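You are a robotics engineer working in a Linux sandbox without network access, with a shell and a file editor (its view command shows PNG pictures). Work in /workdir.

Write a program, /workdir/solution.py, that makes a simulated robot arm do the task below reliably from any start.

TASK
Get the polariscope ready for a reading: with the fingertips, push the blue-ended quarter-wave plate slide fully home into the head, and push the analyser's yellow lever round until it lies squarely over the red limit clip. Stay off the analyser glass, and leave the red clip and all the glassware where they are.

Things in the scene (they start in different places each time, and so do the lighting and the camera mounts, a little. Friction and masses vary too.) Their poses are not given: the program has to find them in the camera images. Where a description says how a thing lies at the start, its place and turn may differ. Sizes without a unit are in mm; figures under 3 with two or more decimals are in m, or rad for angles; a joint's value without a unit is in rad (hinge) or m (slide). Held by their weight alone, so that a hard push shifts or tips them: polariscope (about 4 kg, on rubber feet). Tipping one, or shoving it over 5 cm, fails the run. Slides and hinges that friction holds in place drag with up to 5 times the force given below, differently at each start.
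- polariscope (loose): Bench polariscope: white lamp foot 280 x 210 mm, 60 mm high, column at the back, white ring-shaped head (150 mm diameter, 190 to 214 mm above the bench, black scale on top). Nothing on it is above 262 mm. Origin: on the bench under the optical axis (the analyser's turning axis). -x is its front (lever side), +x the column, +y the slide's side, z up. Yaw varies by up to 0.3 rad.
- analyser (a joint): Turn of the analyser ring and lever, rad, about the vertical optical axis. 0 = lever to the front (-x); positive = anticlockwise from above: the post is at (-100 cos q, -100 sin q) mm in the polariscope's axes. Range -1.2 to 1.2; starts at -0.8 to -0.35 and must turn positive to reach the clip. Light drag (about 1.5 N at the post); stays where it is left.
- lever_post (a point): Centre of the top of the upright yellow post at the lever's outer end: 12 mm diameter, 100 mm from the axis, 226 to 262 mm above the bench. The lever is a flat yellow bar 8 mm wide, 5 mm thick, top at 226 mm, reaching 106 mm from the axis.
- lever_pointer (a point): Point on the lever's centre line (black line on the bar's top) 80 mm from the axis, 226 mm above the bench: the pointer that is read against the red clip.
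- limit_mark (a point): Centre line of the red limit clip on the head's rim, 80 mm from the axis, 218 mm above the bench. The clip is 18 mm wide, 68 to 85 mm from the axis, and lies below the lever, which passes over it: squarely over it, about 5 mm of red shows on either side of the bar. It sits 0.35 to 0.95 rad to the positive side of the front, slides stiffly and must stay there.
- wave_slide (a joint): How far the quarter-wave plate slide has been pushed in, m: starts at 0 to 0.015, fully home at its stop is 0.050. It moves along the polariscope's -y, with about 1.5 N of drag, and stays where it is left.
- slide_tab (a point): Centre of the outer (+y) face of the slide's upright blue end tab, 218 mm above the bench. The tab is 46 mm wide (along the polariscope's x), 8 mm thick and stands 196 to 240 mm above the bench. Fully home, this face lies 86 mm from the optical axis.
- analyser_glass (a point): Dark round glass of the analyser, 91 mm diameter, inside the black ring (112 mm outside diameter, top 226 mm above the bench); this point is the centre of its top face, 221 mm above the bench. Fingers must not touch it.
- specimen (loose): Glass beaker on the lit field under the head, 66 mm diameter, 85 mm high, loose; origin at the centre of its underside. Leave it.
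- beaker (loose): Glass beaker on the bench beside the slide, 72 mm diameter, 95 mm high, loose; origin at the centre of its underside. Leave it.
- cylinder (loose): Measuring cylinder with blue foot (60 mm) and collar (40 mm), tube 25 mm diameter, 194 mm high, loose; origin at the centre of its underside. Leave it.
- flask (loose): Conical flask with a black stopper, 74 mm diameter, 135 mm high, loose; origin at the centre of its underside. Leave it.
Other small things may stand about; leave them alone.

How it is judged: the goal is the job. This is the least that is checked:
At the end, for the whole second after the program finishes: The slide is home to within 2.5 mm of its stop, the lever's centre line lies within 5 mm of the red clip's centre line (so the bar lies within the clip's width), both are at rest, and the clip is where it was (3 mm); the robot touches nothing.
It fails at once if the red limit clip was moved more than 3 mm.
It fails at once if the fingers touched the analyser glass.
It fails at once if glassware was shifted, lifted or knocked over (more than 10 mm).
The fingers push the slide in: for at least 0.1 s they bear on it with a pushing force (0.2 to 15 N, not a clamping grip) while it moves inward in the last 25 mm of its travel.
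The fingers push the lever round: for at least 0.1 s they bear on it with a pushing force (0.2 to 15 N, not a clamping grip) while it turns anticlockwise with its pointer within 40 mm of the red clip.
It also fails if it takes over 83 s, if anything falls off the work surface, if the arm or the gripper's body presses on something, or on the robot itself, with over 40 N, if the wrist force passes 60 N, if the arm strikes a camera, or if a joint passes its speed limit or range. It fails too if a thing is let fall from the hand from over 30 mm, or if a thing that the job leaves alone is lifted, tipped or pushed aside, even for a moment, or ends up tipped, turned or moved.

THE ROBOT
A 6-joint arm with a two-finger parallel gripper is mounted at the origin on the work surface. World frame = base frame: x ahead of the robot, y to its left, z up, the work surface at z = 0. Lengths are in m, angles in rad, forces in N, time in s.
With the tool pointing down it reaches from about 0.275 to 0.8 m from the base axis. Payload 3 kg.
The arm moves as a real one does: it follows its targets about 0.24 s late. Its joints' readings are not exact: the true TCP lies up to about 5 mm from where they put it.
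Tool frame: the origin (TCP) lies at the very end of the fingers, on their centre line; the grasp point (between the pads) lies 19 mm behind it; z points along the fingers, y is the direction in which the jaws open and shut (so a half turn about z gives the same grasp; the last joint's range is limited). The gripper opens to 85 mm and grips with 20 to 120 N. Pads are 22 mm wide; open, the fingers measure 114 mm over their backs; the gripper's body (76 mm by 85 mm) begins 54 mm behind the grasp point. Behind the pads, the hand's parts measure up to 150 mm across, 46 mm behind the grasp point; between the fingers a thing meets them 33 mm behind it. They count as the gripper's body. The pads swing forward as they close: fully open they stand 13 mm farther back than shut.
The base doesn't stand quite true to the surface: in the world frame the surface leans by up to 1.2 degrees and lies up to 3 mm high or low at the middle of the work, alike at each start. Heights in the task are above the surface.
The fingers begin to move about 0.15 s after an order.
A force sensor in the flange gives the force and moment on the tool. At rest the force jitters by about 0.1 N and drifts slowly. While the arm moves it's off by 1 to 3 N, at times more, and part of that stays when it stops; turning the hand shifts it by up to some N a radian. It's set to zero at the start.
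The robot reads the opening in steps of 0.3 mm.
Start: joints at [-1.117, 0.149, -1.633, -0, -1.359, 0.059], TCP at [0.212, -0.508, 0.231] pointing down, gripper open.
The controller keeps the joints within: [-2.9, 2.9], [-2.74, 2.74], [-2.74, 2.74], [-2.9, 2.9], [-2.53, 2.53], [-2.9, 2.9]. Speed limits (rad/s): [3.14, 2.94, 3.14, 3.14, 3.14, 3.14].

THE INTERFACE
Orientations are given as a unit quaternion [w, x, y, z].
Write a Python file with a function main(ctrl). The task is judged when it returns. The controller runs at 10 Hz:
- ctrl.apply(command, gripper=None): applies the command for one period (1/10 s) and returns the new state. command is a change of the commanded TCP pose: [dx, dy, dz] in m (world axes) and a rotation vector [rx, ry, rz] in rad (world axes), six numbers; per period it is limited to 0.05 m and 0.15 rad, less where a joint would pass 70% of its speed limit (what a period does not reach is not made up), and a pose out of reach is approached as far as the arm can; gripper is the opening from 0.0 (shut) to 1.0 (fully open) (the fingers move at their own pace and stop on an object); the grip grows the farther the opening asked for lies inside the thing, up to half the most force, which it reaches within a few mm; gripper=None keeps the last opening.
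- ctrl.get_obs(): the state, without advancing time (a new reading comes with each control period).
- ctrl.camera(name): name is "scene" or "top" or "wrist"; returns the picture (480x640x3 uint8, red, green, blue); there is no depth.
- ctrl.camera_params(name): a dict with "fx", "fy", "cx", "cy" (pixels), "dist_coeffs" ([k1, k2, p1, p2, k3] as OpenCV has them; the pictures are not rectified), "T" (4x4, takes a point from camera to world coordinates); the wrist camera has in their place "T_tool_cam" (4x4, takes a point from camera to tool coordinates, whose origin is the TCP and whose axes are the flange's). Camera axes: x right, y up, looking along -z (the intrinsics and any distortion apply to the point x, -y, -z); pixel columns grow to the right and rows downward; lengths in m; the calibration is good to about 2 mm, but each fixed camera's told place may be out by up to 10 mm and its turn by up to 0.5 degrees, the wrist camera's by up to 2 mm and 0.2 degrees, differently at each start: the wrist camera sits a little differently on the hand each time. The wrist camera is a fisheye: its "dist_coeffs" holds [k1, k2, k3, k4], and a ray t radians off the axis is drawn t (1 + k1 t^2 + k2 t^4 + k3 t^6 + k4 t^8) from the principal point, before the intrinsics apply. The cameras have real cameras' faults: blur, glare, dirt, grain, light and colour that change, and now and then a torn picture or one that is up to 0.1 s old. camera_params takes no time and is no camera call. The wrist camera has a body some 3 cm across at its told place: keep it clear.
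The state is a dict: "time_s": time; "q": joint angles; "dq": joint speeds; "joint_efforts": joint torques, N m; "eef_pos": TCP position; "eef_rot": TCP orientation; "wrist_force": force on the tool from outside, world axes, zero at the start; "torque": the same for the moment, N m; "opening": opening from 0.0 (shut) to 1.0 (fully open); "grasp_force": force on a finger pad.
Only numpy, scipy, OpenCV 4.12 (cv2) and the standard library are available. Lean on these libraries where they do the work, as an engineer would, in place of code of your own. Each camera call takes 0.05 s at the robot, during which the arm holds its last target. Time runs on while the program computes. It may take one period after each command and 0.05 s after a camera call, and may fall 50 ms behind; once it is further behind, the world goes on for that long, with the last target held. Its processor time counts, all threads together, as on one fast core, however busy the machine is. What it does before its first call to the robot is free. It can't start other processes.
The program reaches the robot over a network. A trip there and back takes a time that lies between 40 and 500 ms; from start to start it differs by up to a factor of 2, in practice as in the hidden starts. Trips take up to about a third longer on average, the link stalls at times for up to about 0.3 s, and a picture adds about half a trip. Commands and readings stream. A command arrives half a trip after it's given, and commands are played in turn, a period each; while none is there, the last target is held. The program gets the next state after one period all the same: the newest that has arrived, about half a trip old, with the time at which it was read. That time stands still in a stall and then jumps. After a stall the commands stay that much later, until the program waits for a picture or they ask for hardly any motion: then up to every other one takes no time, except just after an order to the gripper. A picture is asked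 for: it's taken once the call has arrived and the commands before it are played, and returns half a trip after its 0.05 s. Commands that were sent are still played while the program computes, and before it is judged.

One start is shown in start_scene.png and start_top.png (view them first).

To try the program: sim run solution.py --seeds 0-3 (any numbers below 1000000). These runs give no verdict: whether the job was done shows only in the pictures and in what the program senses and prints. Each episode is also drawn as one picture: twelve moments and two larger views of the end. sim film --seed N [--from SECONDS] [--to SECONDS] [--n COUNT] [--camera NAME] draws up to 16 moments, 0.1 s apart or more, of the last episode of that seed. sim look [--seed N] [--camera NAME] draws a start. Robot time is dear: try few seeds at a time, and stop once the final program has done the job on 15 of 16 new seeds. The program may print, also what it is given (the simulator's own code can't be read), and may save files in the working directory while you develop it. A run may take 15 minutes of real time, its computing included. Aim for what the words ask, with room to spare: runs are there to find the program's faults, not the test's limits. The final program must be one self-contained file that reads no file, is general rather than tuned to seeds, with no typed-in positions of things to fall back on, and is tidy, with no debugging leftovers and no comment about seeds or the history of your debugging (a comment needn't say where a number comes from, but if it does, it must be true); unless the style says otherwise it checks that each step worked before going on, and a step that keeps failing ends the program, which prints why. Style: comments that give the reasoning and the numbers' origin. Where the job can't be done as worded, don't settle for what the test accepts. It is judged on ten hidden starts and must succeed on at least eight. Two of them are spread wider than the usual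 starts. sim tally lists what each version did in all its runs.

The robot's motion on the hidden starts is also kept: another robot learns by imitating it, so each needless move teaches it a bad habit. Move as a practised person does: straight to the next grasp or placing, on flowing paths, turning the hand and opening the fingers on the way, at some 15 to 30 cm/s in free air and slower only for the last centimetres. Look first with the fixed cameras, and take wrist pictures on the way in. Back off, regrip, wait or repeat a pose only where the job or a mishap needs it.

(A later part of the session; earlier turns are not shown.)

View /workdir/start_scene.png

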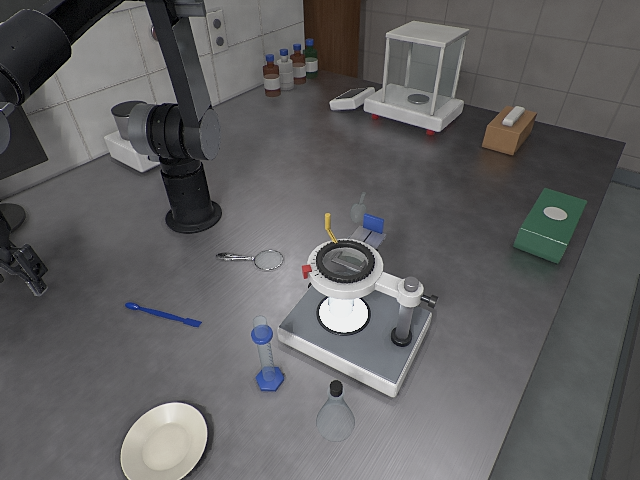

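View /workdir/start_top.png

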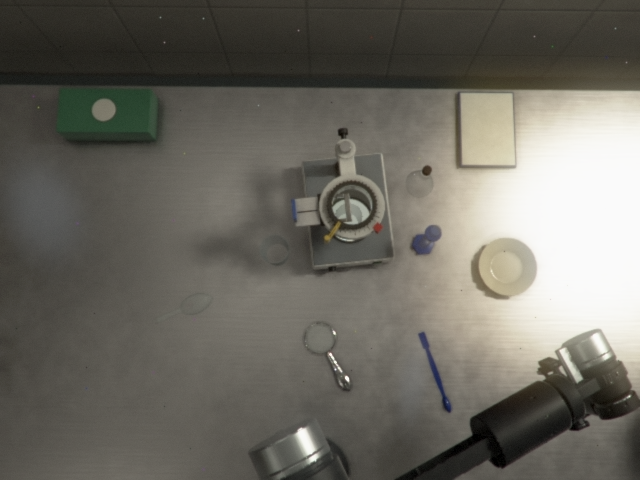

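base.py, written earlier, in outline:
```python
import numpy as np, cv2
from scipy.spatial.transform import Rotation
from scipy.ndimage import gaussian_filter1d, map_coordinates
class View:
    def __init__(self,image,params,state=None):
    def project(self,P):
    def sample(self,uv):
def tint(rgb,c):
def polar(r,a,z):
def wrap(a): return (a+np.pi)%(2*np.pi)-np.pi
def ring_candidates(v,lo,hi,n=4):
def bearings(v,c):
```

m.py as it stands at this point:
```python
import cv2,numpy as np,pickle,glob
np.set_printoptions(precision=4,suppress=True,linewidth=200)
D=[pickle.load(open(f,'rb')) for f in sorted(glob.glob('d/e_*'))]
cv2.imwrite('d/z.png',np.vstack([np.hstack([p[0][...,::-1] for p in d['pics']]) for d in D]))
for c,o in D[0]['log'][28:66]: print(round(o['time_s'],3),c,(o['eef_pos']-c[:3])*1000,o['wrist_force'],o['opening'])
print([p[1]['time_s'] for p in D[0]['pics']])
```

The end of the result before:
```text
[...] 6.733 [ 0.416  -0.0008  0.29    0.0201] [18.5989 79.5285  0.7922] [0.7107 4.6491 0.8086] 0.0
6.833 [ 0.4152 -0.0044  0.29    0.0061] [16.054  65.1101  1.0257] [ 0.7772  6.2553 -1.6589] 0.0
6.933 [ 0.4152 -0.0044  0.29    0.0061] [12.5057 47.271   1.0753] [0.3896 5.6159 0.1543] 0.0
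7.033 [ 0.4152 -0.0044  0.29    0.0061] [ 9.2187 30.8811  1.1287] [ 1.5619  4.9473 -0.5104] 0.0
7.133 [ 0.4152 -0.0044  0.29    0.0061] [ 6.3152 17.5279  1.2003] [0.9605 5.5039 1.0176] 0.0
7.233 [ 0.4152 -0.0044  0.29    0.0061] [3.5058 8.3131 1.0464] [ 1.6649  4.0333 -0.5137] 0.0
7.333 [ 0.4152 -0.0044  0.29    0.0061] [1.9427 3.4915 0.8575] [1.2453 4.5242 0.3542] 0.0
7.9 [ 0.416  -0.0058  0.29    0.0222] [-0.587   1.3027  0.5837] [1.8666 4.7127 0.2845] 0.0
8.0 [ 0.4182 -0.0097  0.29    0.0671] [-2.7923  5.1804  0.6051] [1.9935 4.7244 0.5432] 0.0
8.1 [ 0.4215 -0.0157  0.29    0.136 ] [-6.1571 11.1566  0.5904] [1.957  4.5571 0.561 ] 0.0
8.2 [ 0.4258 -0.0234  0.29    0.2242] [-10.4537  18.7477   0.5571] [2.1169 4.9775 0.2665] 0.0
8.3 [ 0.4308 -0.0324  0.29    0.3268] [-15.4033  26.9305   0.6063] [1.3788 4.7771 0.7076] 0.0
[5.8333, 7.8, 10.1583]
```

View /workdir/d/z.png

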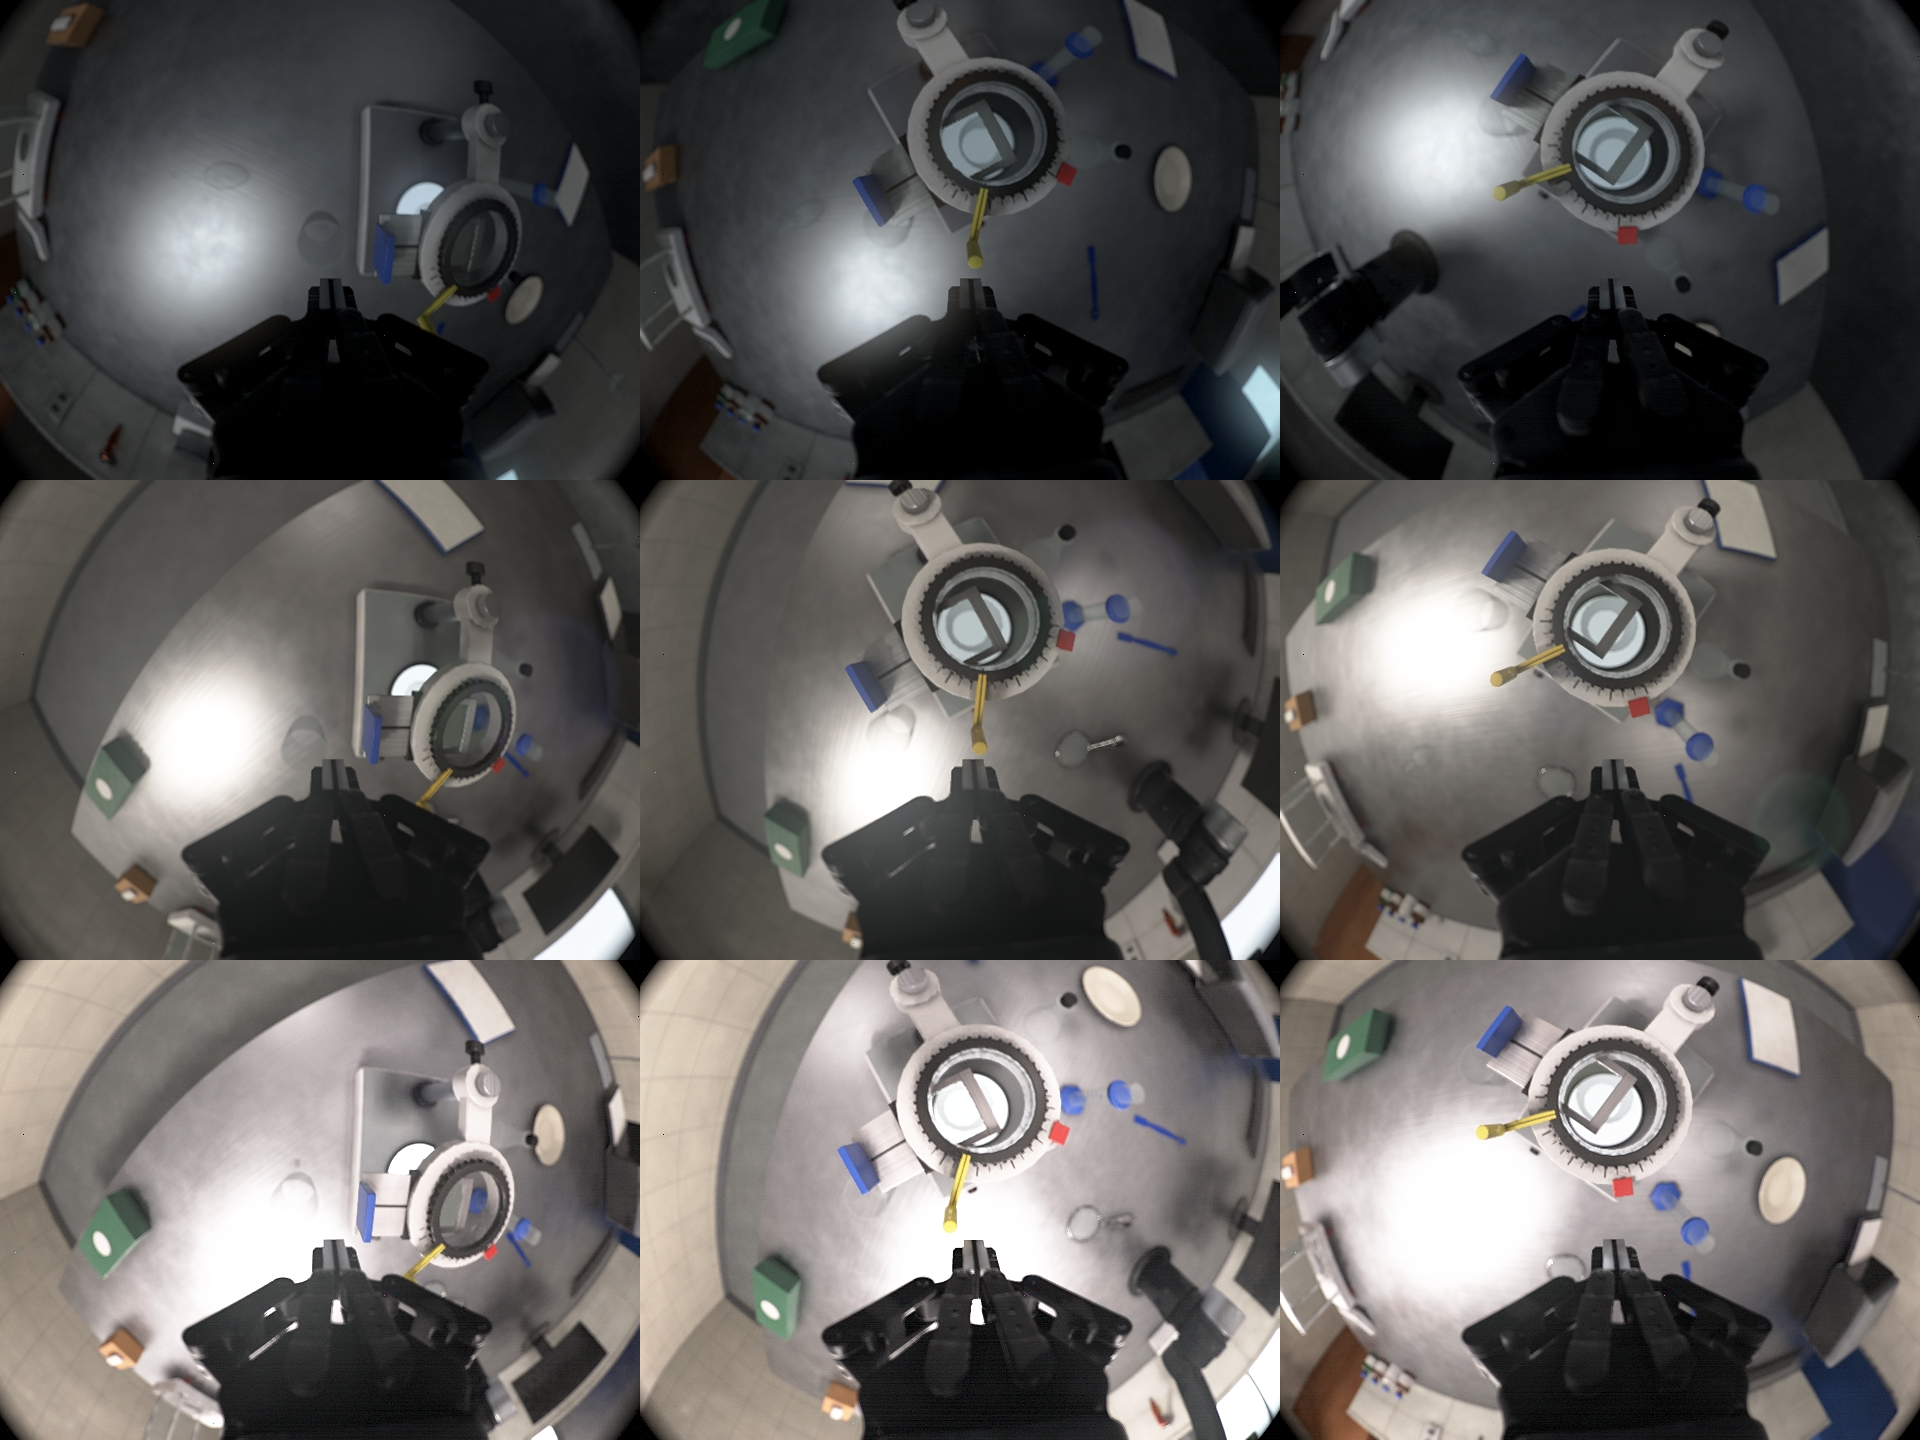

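```bash
cd /workdir; cat > m.py <<'E'
import cv2,numpy as np,pickle,glob
from base import *
D=[pickle.load(open(f,'rb')) for f in sorted(glob.glob('d/e_*'))]
def c(i,k,x,y,r,g=1): return cv2.resize((255*(D[i]['pics'][k][0][y-r:y+r,x-r:x+r,::-1]/255)**g).astype(np.uint8),(900,900),interpolation=cv2.INTER_CUBIC)
f=c(2,1,333,300,45,.5)
v=View(D[2]['pics'][1][0],D[2]['wrist_p'],{'eef_rot':np.array([1.,0,0,0]),'eef_pos':np.zeros(3)})
for y in(0,.0075,-.0075,.0145,-.0145):
  for z in(0,-.01,-.02,-.0375):
    u=(v.project(np.array([[.011,y,z]]))[0]-[288,255]+.5)*10;cv2.circle(f,tuple(u.astype(int)),3,(0,0,255),-1)
cv2.imwrite('d/z.png',np.vstack([np.hstack([c(1,0,440,220,130),c(1,1,320,150,130)]),np.hstack([c(2,0,430,220,130),f])]))
E
python3 m.py
```

View /workdir/d/z.png

View /workdir/pics/film_5_0.png

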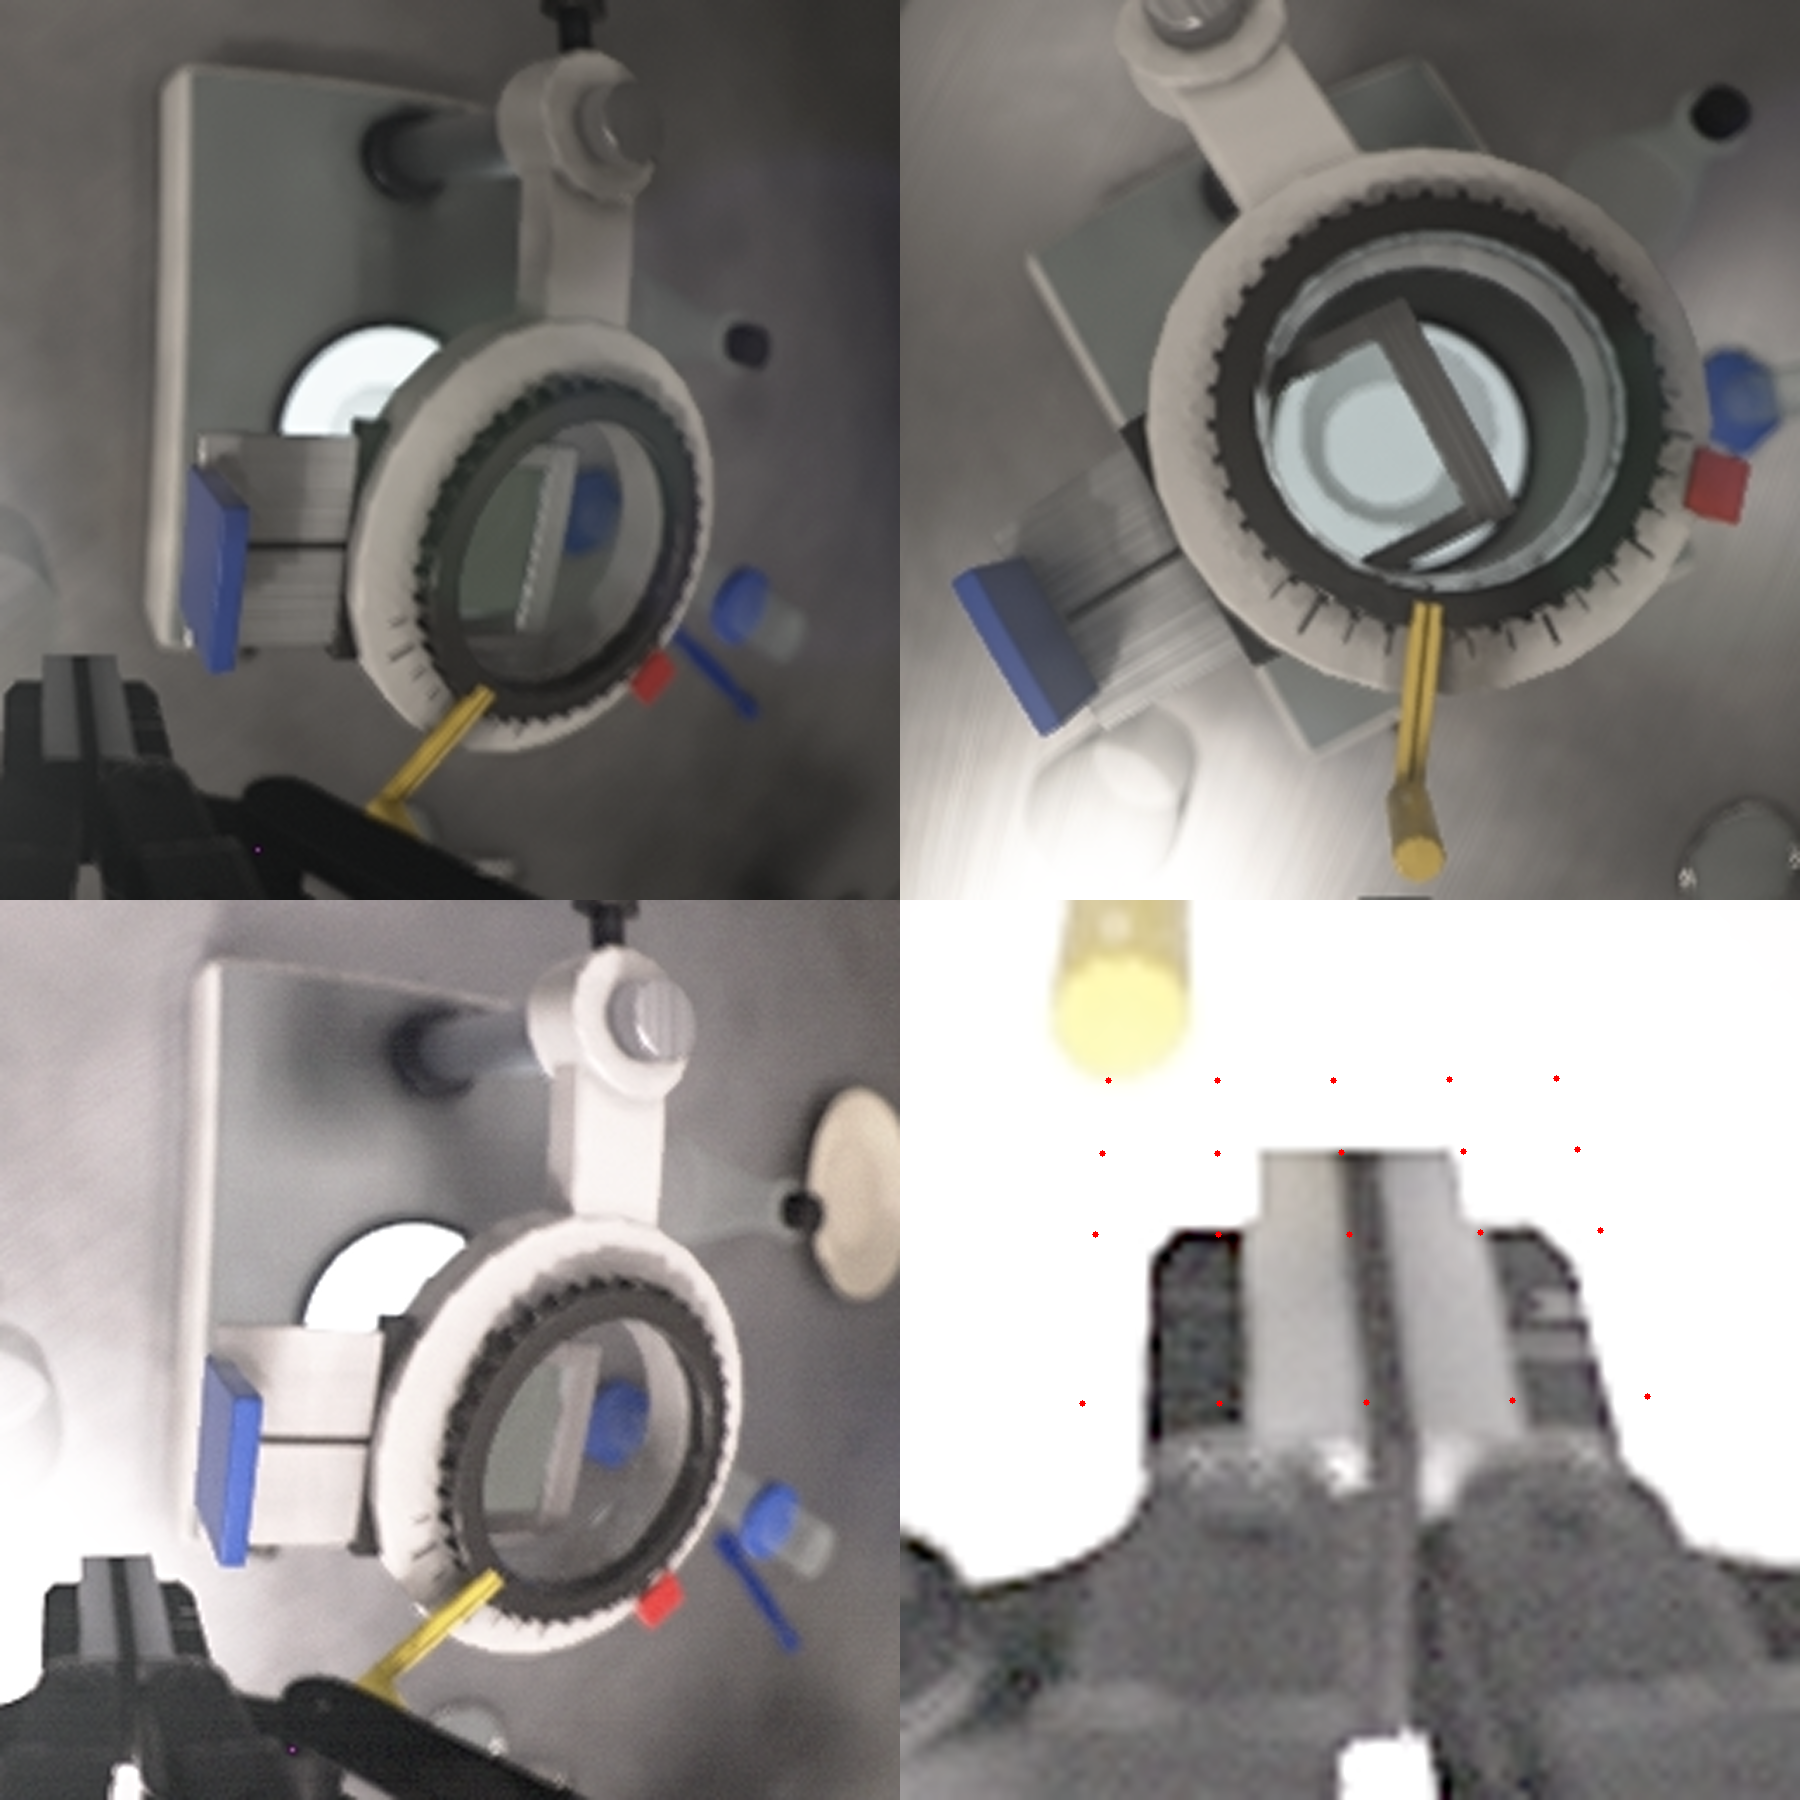

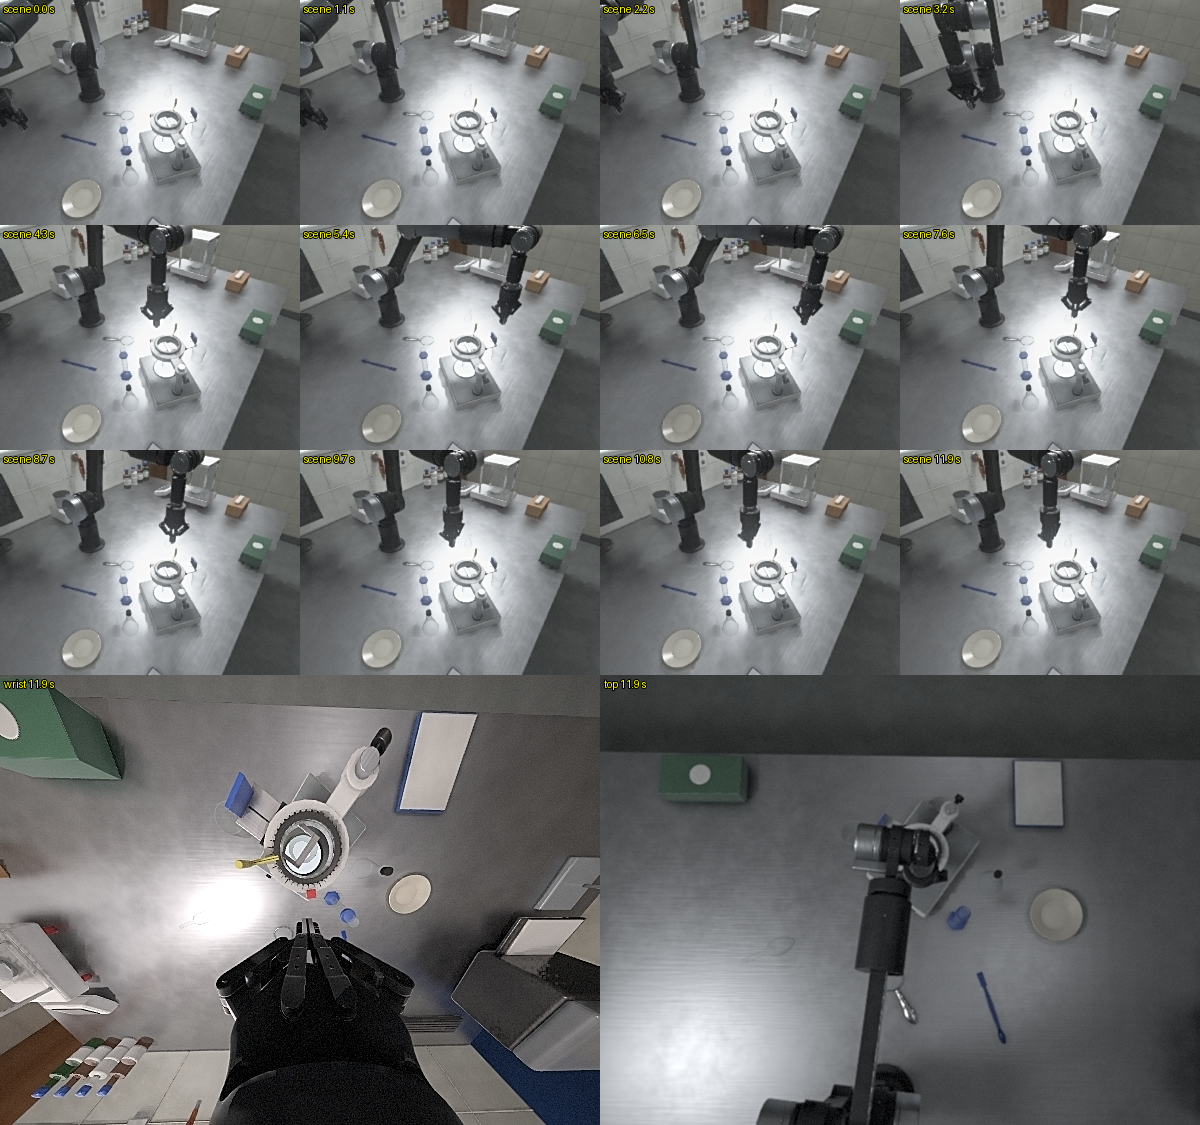

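```bash
cd /workdir; cat > vis.py <<'E'
"""Ready a polariscope: push the wave-plate slide home, then the analyser lever over the red clip.

A fixed camera finds the instrument to a centimetre or two. A model of its head, fitted to the
edges in wrist pictures, then places it relative to the hand, so that the errors of the fixed
cameras and of the arm's joints drop out. Both parts are pushed with the back of the shut
fingertips. Each push pauses a little short of its goal for a picture that measures what is left,
because the slide's stop must not be hit hard and the lever cannot be pulled back.

Units are m, rad, N and s. Sizes come from the task description unless a comment says otherwise.
"""
from collections import namedtuple

import cv2
import numpy as np
from scipy.interpolate import BSpline
from scipy.ndimage import gaussian_filter1d
from scipy.spatial.transform import Rotation

MM = 1e-3
PERIOD = 0.1

# The polariscope, in its own axes.
HEAD_RADIUS, HEAD_TOP = 75 * MM, 214 * MM
RING_RADIUS, RING_TOP = 56 * MM, 226 * MM
GLASS_RADIUS = 45.5 * MM
POST_ORBIT, POST_RADIUS, POST_TOP = 100 * MM, 6 * MM, 262 * MM
POINTER_ORBIT, CLIP_TOP = 80 * MM, 218 * MM
TAB_HOME, TAB_TOP, SLIDE_TRAVEL = 86 * MM, 240 * MM, 50 * MM


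class Failure(Exception):
    """A step that did not work, with the reason."""


def wrap(angle):
    return (angle + np.pi) % (2 * np.pi) - np.pi


def polar(radius, angle, z):
    radius, angle, z = np.broadcast_arrays(radius, angle, z)
    return np.stack([radius * np.cos(angle), radius * np.sin(angle), z], -1)


def turned(points, angle):
    return Rotation.from_rotvec([0, 0, angle]).apply(points)


class Scope(namedtuple("Scope", "x y z lean_x lean_y yaw lever clip slide")):
    """Pose of the polariscope, turn of its lever and its clip, and travel of its slide."""

    def frame(self, part):
        """Rotation and origin of a part's axes: the body's, moved by the part's joint."""
        body = (cv2.Rodrigues(np.array([self.lean_x, self.lean_y, 0.0]))[0]
                @ cv2.Rodrigues(np.array([0.0, 0.0, self.yaw]))[0])
        turn = {"lever": self.lever, "clip": self.clip}.get(part, 0.0)
        travel = self.slide if part == "slide" else 0.0
        return body @ cv2.Rodrigues(np.array([0.0, 0.0, turn]))[0], self[:3] - travel * body[:, 1]

    def to_world(self, points, part="body"):
        rotation, origin = self.frame(part)
        return np.asarray(points) @ rotation.T + origin

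    def to_local(self, points, part="body"):
        rotation, origin = self.frame(part)
        return (points - origin) @ rotation

    @property
    def slide_gap(self):
        return SLIDE_TRAVEL - self.slide

    @property
    def lever_gap(self):
        """Way that the pointer has still to go to the clip's centre line."""
        return (self.clip - self.lever) * POINTER_ORBIT


# ---------------------------------------------------------------------------------------- seeing

class View:
    """A white-balanced picture with its camera's pose; the wrist camera needs the robot's state."""

    def __init__(self, image, params, state=None):
        self.matrix = np.array([[params["fx"], 0, params["cx"]],
                                [0, params["fy"], params["cy"]], [0, 0, 1.0]])
        self.distortion = np.asarray(params["dist_coeffs"], float)
        self.on_wrist = state is not None
        if self.on_wrist:
            self.tool = np.eye(4)
            self.tool[:3, :3] = orientation(state).as_matrix()
            self.tool[:3, 3] = state["eef_pos"]
        pose = self.tool @ params["T_tool_cam"] if self.on_wrist else np.asarray(params["T"])
        self.eye, self.axes = pose[:3, 3], pose[:3, :3] * [1, -1, -1]
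        # Most of any picture is grey bench, so its median colour is that of the light.
        pixels = image[::8, ::8].reshape(-1, 3).astype(np.float32)
        pixels = pixels[(pixels.min(1) > 20) & (pixels.max(1) < 235)]
        cast = np.median(pixels / pixels.mean(1, keepdims=True), axis=0) if len(pixels) else 1
        self.rgb = image.astype(np.float32) / cast

    def project(self, points):
        rays = ((points.reshape(-1, 3) - self.eye) @ self.axes)[:, None]
        lens = cv2.fisheye.projectPoints if self.on_wrist else cv2.projectPoints
        pixels = lens(rays, np.zeros(3), np.zeros(3), self.matrix, self.distortion)[0]
        return pixels.reshape(points.shape[:-1] + (2,))

    def sample(self, pixels):
        return cv2.remap(self.rgb, pixels.astype(np.float32), None, cv2.INTER_LINEAR,
                         borderMode=cv2.BORDER_REPLICATE)

    def behind_hand(self, points):
        """Which points the shut gripper hides from the wrist camera."""
        points, eye = ((p - self.tool[:3, 3]) @ self.tool[:3, :3] for p in (points, self.eye))
        rays = points - eye
        reach = -eye[0] / np.minimum(rays[:, 0], -1e-6)
        _, y, z = (eye + reach[:, None] * rays).T  # where each ray meets the fingers' plane
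        # The hand's outline in that plane, read off wrist pictures, with 2 mm or more to spare.
        half_width = np.interp(-z / MM, [-26, -25, -8, -7, 15, 16], [0, 10, 10, 17, 17, 150]) * MM
        return np.abs(y) < half_width


def orientation(state):
    return Rotation.from_quat(np.roll(state["eef_rot"], -1))


def strength(rgb, colour):
    """How strongly pixels show a colour, in grey levels."""
    r, g, b = np.moveaxis(rgb, -1, 0)
    if colour == "red":
        return r - g - np.abs(g - b)  # the last term rules out yellow
    if colour == "yellow":
        return np.minimum(r, g) - b
    if colour == "blue":
        return b - np.maximum(r, g)
    return (r + g + b) / (3 if colour == "white" else -3)


def ring_candidates(view, low, high, count=4):
    """Likeliest places, in a box of the bench, of a black ring on a white one at head height."""
    cell, coarse = 2.5 * MM, 4  # a cell is about a pixel of the top camera
    x, y = np.meshgrid(*(np.arange(a, b, coarse * cell) for a, b in zip(low, high)), indexing="ij")
    pixels = view.project(np.stack([x, y, np.full_like(x, (HEAD_TOP + RING_TOP) / 2)], -1))
    plan = view.sample(cv2.resize(pixels, None, fx=coarse, fy=coarse)).mean(-1)
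    offsets = np.arange(-30, 31) * cell
    radius = np.hypot(*np.meshgrid(offsets, offsets))
    black = (radius > GLASS_RADIUS + MM) & (radius < RING_RADIUS - MM)
    white = (radius > RING_RADIUS + 5 * MM) & (radius < HEAD_RADIUS - 2 * MM)
    # The logarithm makes the contrast independent of how bright the light is.
    score = cv2.filter2D(np.log(plan + 10), -1, white / white.sum() - black / black.sum())
    for _ in range(count):
        column, row = cv2.minMaxLoc(score)[3]
        cv2.circle(score, (column, row), 12, -np.inf, -1)
        yield low + (np.array([row, column]) - (coarse - 1) / 2) * cell


def read_parts(view, centre):
    """Find tab, lever and clip round a ring. Returns the faintest one's saturation and a Scope."""
    degrees = np.arange(360)

    def saturation(colour, radii, z, width):
        points = polar(radii[:, None], np.radians(degrees), z) + [*centre, 0]
        rgb = view.sample(view.project(points))
        return gaussian_filter1d(strength(rgb, colour) / (rgb.max(-1) + 20), width, mode="wrap")

    def by_yaw(profile, turns):
        return profile.mean(0)[(degrees + 180 + turns[:, None]) % 360]

    # Tables of setting against yaw. The settings are the stated starts with a wide margin.
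    tab_radii = np.arange(79, 146, 3) * MM
    lever_turns, clip_turns = np.arange(-70, 10), np.arange(5, 75)
    tables = (np.roll(saturation("blue", tab_radii, TAB_TOP - 5 * MM, 6), -90, axis=1),
              by_yaw(saturation("yellow", np.arange(60, 95, 6) * MM, RING_TOP, 2), lever_turns),
              by_yaw(saturation("red", np.arange(72, 81, 4) * MM, CLIP_TOP, 4), clip_turns))
    peaks = np.array([table.max(0) for table in tables])
    yaw = np.argmax(peaks.clip(0).prod(0))
    tab, lever, clip = (table[:, yaw].argmax() for table in tables)
    slide = TAB_HOME + SLIDE_TRAVEL - 4 * MM - tab_radii[tab]
    turns = wrap(np.radians([yaw, lever_turns[lever], clip_turns[clip]]))
    return peaks[:, yaw].min(), Scope(*centre, 0.0, 0.0, 0.0, *turns, slide)


def search(view, low, high):
    """Roughly find the polariscope in a box of the bench; None if it isn't seen."""
    score, scope = max(read_parts(view, centre) for centre in ring_candidates(view, low, high))
    return scope if score > 0.07 else None  # the parts measure 0.2 to 0.5, grey things about 0


def outline(corners, bottom, top, eye, with_foot=False):
    """Points and outward directions on the silhouette of an upright prism, seen from above.

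    The corners run anticlockwise. A side that faces away from the eye ends at its top edge; one
    that faces the eye ends at its foot, which is of use only where nothing else covers it.
    """
    sides = np.roll(corners, -1, axis=0) - corners
    lengths = np.linalg.norm(sides, axis=1)
    normals = sides[:, ::-1] * [1, -1] / lengths[:, None]
    facing = np.sum(normals * (eye[:2] - corners), axis=1) > 0
    rows = []
    for i, corner in enumerate(corners):
        if with_foot or not facing[i]:
            count = max(1, int(lengths[i] / (3 * MM)))
            rows += [[*(corner + sides[i] * (k + 1) / (count + 1)), bottom if facing[i] else top,
                      *(sides[i] / lengths[i]), 0] for k in range(count)]
        if facing[i] != facing[i - 1]:
            rows += [[*corner, z, 0, 0, -1 if facing[i] else 1]
                     for z in np.arange(bottom + 12 * MM, top - 2 * MM, 4 * MM)]
    return np.reshape(rows, (-1, 2, 3))


def silhouettes(scope, eye):
    """The model's edges that show from the eye: (part, colour inside, points and tangents)."""
    def box(x0, x1, y0, y1):
        return np.array([[x0, y0], [x1, y0], [x1, y1], [x0, y1]]) * MM

    def disc(radius, count):
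        return polar(radius, np.arange(count) * 2 * np.pi / count, 0)[:, :2]

    prisms = [("body", "black", disc(RING_RADIUS, 100), HEAD_TOP, RING_TOP, True),
              ("body", "white", disc(HEAD_RADIUS, 80), HEAD_TOP, HEAD_TOP, False),
              ("slide", "blue", box(-23, 23, 128, 136), 196 * MM, TAB_TOP, False),
              ("clip", "red", box(-85, -68, -9, 9), HEAD_TOP, CLIP_TOP, True),
              ("lever", "yellow", box(-92, -50, -4, 4), 221 * MM, RING_TOP, True),
              ("lever", "yellow", disc(POST_RADIUS, 16) - [POST_ORBIT, 0], RING_TOP, POST_TOP, False)]
    return [(part, colour, outline(corners, bottom, top, scope.to_local(eye, part), with_foot))
            for part, colour, corners, bottom, top, with_foot in prisms]


Match = namedtuple("Match", "part colour points normals pixels")


def match_edges(view, scope, reach):
    """For each model edge point, find where its colour ends, within `reach` pixels across it."""
    offsets = np.arange(-reach, reach + 0.1, 0.2)
    matches = []
    for part, colour, edge in silhouettes(scope, view.eye):
        edge = edge[~view.behind_hand(scope.to_world(edge[:, 0], part))]
        if not len(edge):
            continue
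        points, tangents = edge[:, 0], edge[:, 1]
        pixels, ahead = view.project(scope.to_world([points, points + MM * tangents], part))
        normals = (ahead - pixels)[:, ::-1] * [-1, 1]
        normals /= np.linalg.norm(normals, axis=1, keepdims=True) + 1e-9
        profile = strength(view.sample(pixels[:, None] + offsets[:, None] * normals[:, None]), colour)
        fall = -gaussian_filter1d(profile, 4, order=1, mode="nearest") / 0.2  # levels per pixel
        best, peak = fall.argmax(1), fall.max(1)
        # Grain alone gives up to about 3; a covered stretch is far fainter than the rest.
        good = peak > max(3, 0.3 * np.percentile(peak, 75))
        found = pixels + offsets[best, None] * normals
        if good.any():
            matches.append(Match(part, colour, points[good], normals[good], found[good]))
    return matches


def edge_errors(view, scope, matches):
    """Pixels by which each model edge point lies outside its edge in the picture."""
    pixels = view.project(np.vstack([scope.to_world(m.points, m.part) for m in matches]))
    return np.sum((pixels - np.vstack([m.pixels for m in matches]))
                  * np.vstack([m.normals for m in matches]), axis=1)


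def fit(view, guess, needed):
    """Fit the model to a wrist picture; None unless the ring and the `needed` colours agree."""
    # The guess only steadies what the picture leaves open: chiefly the lean, which trades against
    # position. Neighbouring edge points err alike, so the lean is held tighter than its 0.02 rad.
    spread = np.array(Scope(0.02, 0.02, 0.005, 0.003, 0.003, 0.1, 0.2, 0.2, 0.02))
    guess = np.array(guess)
    values = guess.copy()
    for reach in (10, 6, 4, 3):
        matches = match_edges(view, Scope(*values), reach)
        if not matches:
            return None
        nudged = [edge_errors(view, Scope(*(values + d)), matches) for d in np.diag(spread * 1e-3)]
        errors = edge_errors(view, Scope(*values), matches)
        slopes = (np.transpose(nudged) - errors[:, None]) / 1e-3
        step = np.zeros(len(values))
        for _ in range(8):  # reweighted least squares; Cauchy weights shed the wrong matches
            weighted = slopes.T / (1 + ((errors + slopes @ step) / (reach / 3)) ** 2)
            step = -np.linalg.solve(weighted @ slopes + np.eye(len(values)),
                                    weighted @ errors + (values - guess) / spread)
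        values += step * spread
    scope = Scope(*values)
    colours = np.concatenate([[m.colour] * len(m.points) for m in matches])
    agreeing = colours[np.abs(edge_errors(view, scope, matches)) < 1.5]
    enough = np.sum(agreeing == "black") >= 40 and all(np.sum(agreeing == c) >= 6 for c in needed)
    return scope if enough else None
E
cat > dbg.py <<'E'
import numpy as np,cv2
def draw(S,v,s,im,r=150,size=640):
    c=v.project(s.to_world([[0,.02,.22]]))[0].astype(int);k=size/(2*r)
    M=np.array([[k,0,-(c[0]-r)*k],[0,k,-(c[1]-r)*k]]);o=cv2.warpAffine(np.ascontiguousarray(im[...,::-1]),M,(size,size),flags=cv2.INTER_CUBIC)
    ms=S.match_edges(v,s,3)
    for m in ms:
        for p,q in zip(v.project(s.to_world(m.points,m.part)),m.pixels):
            cv2.circle(o,tuple(np.round(M@[*q,1]).astype(int)),1,(255,0,255),-1);cv2.circle(o,tuple(np.round(M@[*p,1]).astype(int)),1,(0,255,0),-1)
    return o
def stats(S,v,s):
    return ' '.join('%s:%d/%d,%+.2f'%(m.colour[:3],(abs(e)<1.5).sum(),len(e),np.median(e)) for m in S.match_edges(v,s,3) for e in [S.edge_errors(v,s,[m])])
E
cat > t2.py <<'E'
import vis as S,dbg
from vis import *
import pickle,glob,time
np.set_printoptions(precision=1,suppress=True,linewidth=200)
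rows=[]
for f in sorted(glob.glob('d/e_*')):
    d=pickle.load(open(f,'rb'));row=[]
    for n in('scene','top'):
        t=time.time();s0=search(View(d[n],d[n+'_p']),(.2,-.5),(.9,.5));print(n,np.array(s0)*1000,time.time()-t)
    for im,o in d['pics']:
        t=time.time();v=View(im,d['wrist_p'],o);c=np.array(s0[:2]);g=search(v,c-.12,c+.12);s=fit(v,g,['blue']);t=time.time()-t
        print('  g',np.array(g)*1000);print('  s',np.array(s)*1000,round(t,3),dbg.stats(S,v,s));row.append(dbg.draw(S,v,s,im))
    rows.append(np.hstack(row))
cv2.imwrite('d/z.png',np.vstack(rows))
E
python3 t2.py
```

View /workdir/d/z.png

```text
scene [ 531.2  -31.2    0.     0.     0.   523.6 -715.6  610.9    8. ] 0.03736090660095215
top [ 516.3  -11.2    0.     0.     0.   506.1 -680.7  610.9   14. ] 0.02995777130126953
  g [ 522.5  -25.     0.     0.     0.   558.5 -715.6  558.5   17. ]
  s [ 522.5  -28.3   -1.3    1.6    0.3  511.7 -638.2  614.4   12.9] 0.043 bla:73/79,+0.20 whi:29/29,+0.00 blu:27/27,+0.20 red:3/5,+1.40 yel:9/9,+0.00
  g [ 522.5  -27.5    0.     0.     0.   453.8 -645.8  645.8    8. ]
  s [ 521.4  -25.4    1.1    0.2    0.5  504.  -673.1  629.2   13.9] 0.045 bla:66/96,+0.00 whi:55/56,+0.20 blu:26/26,+0.00 red:17/22,+0.20 yel:28/28,+0.40 yel:20/20,+0.40
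  g [ 522.5  -27.5    0.     0.     0.   453.8 -628.3  680.7    8. ]
  s [ 522.3  -26.5    0.8    1.7    0.6  504.4 -672.4  635.1   13.8] 0.043 bla:66/96,-0.20 whi:66/66,+0.20 blu:26/26,+0.00 red:16/22,+0.20 yel:28/28,+0.00 yel:15/17,+0.20
scene [ 608.8 -146.2    0.     0.     0.  -628.3 -610.9  785.4    8. ] 0.030822277069091797
top [ 616.2 -146.2    0.     0.     0.  -698.1 -576.   855.2    8. ] 0.02762603759765625
  g [ 612.5 -147.5    0.     0.     0.  -663.2 -576.   855.2   17. ]
  s [ 606.5 -150.3   -3.5    1.4    0.4 -696.7 -509.1  872.6   10. ] 0.041 bla:71/80,+0.00 whi:28/28,+0.20 blu:28/28,+0.20 red:12/17,+0.20 yel:6/6,+0.60
  g [ 607.5 -150.     0.     0.     0.  -733.  -558.5  890.1    8. ]
  s [ 608.4 -149.2   -1.6    0.6    1.  -710.9 -565.6  892.9   10.7] 0.044 bla:74/97,+0.00 whi:56/56,+0.20 blu:23/23,+0.00 red:16/22,+0.00 yel:28/28,+0.40 yel:17/17,+0.40
  g [ 610.  -152.5    0.     0.     0.  -715.6 -558.5  872.7    8. ]
  s [ 609.1 -150.6   -2.     1.9   -0.  -702.9 -569.1  884.1   10.5] 0.045 bla:67/94,+0.00 whi:64/66,+0.20 blu:25/25,+0.00 red:16/22,+0.00 yel:28/28,+0.00 yel:15/16,+0.40
Traceback (most recent call last):
  File "/workdir/t2.py", line 9, in <module>
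    t=time.time();s0=search(View(d[n],d[n+'_p']),(.2,-.5),(.9,.5));print(n,np.array(s0)*1000,time.time()-t)
                                                                           ~~~~~~~~~~~~^~~~~
TypeError: unsupported operand type(s) for *: 'NoneType' and 'int'
```

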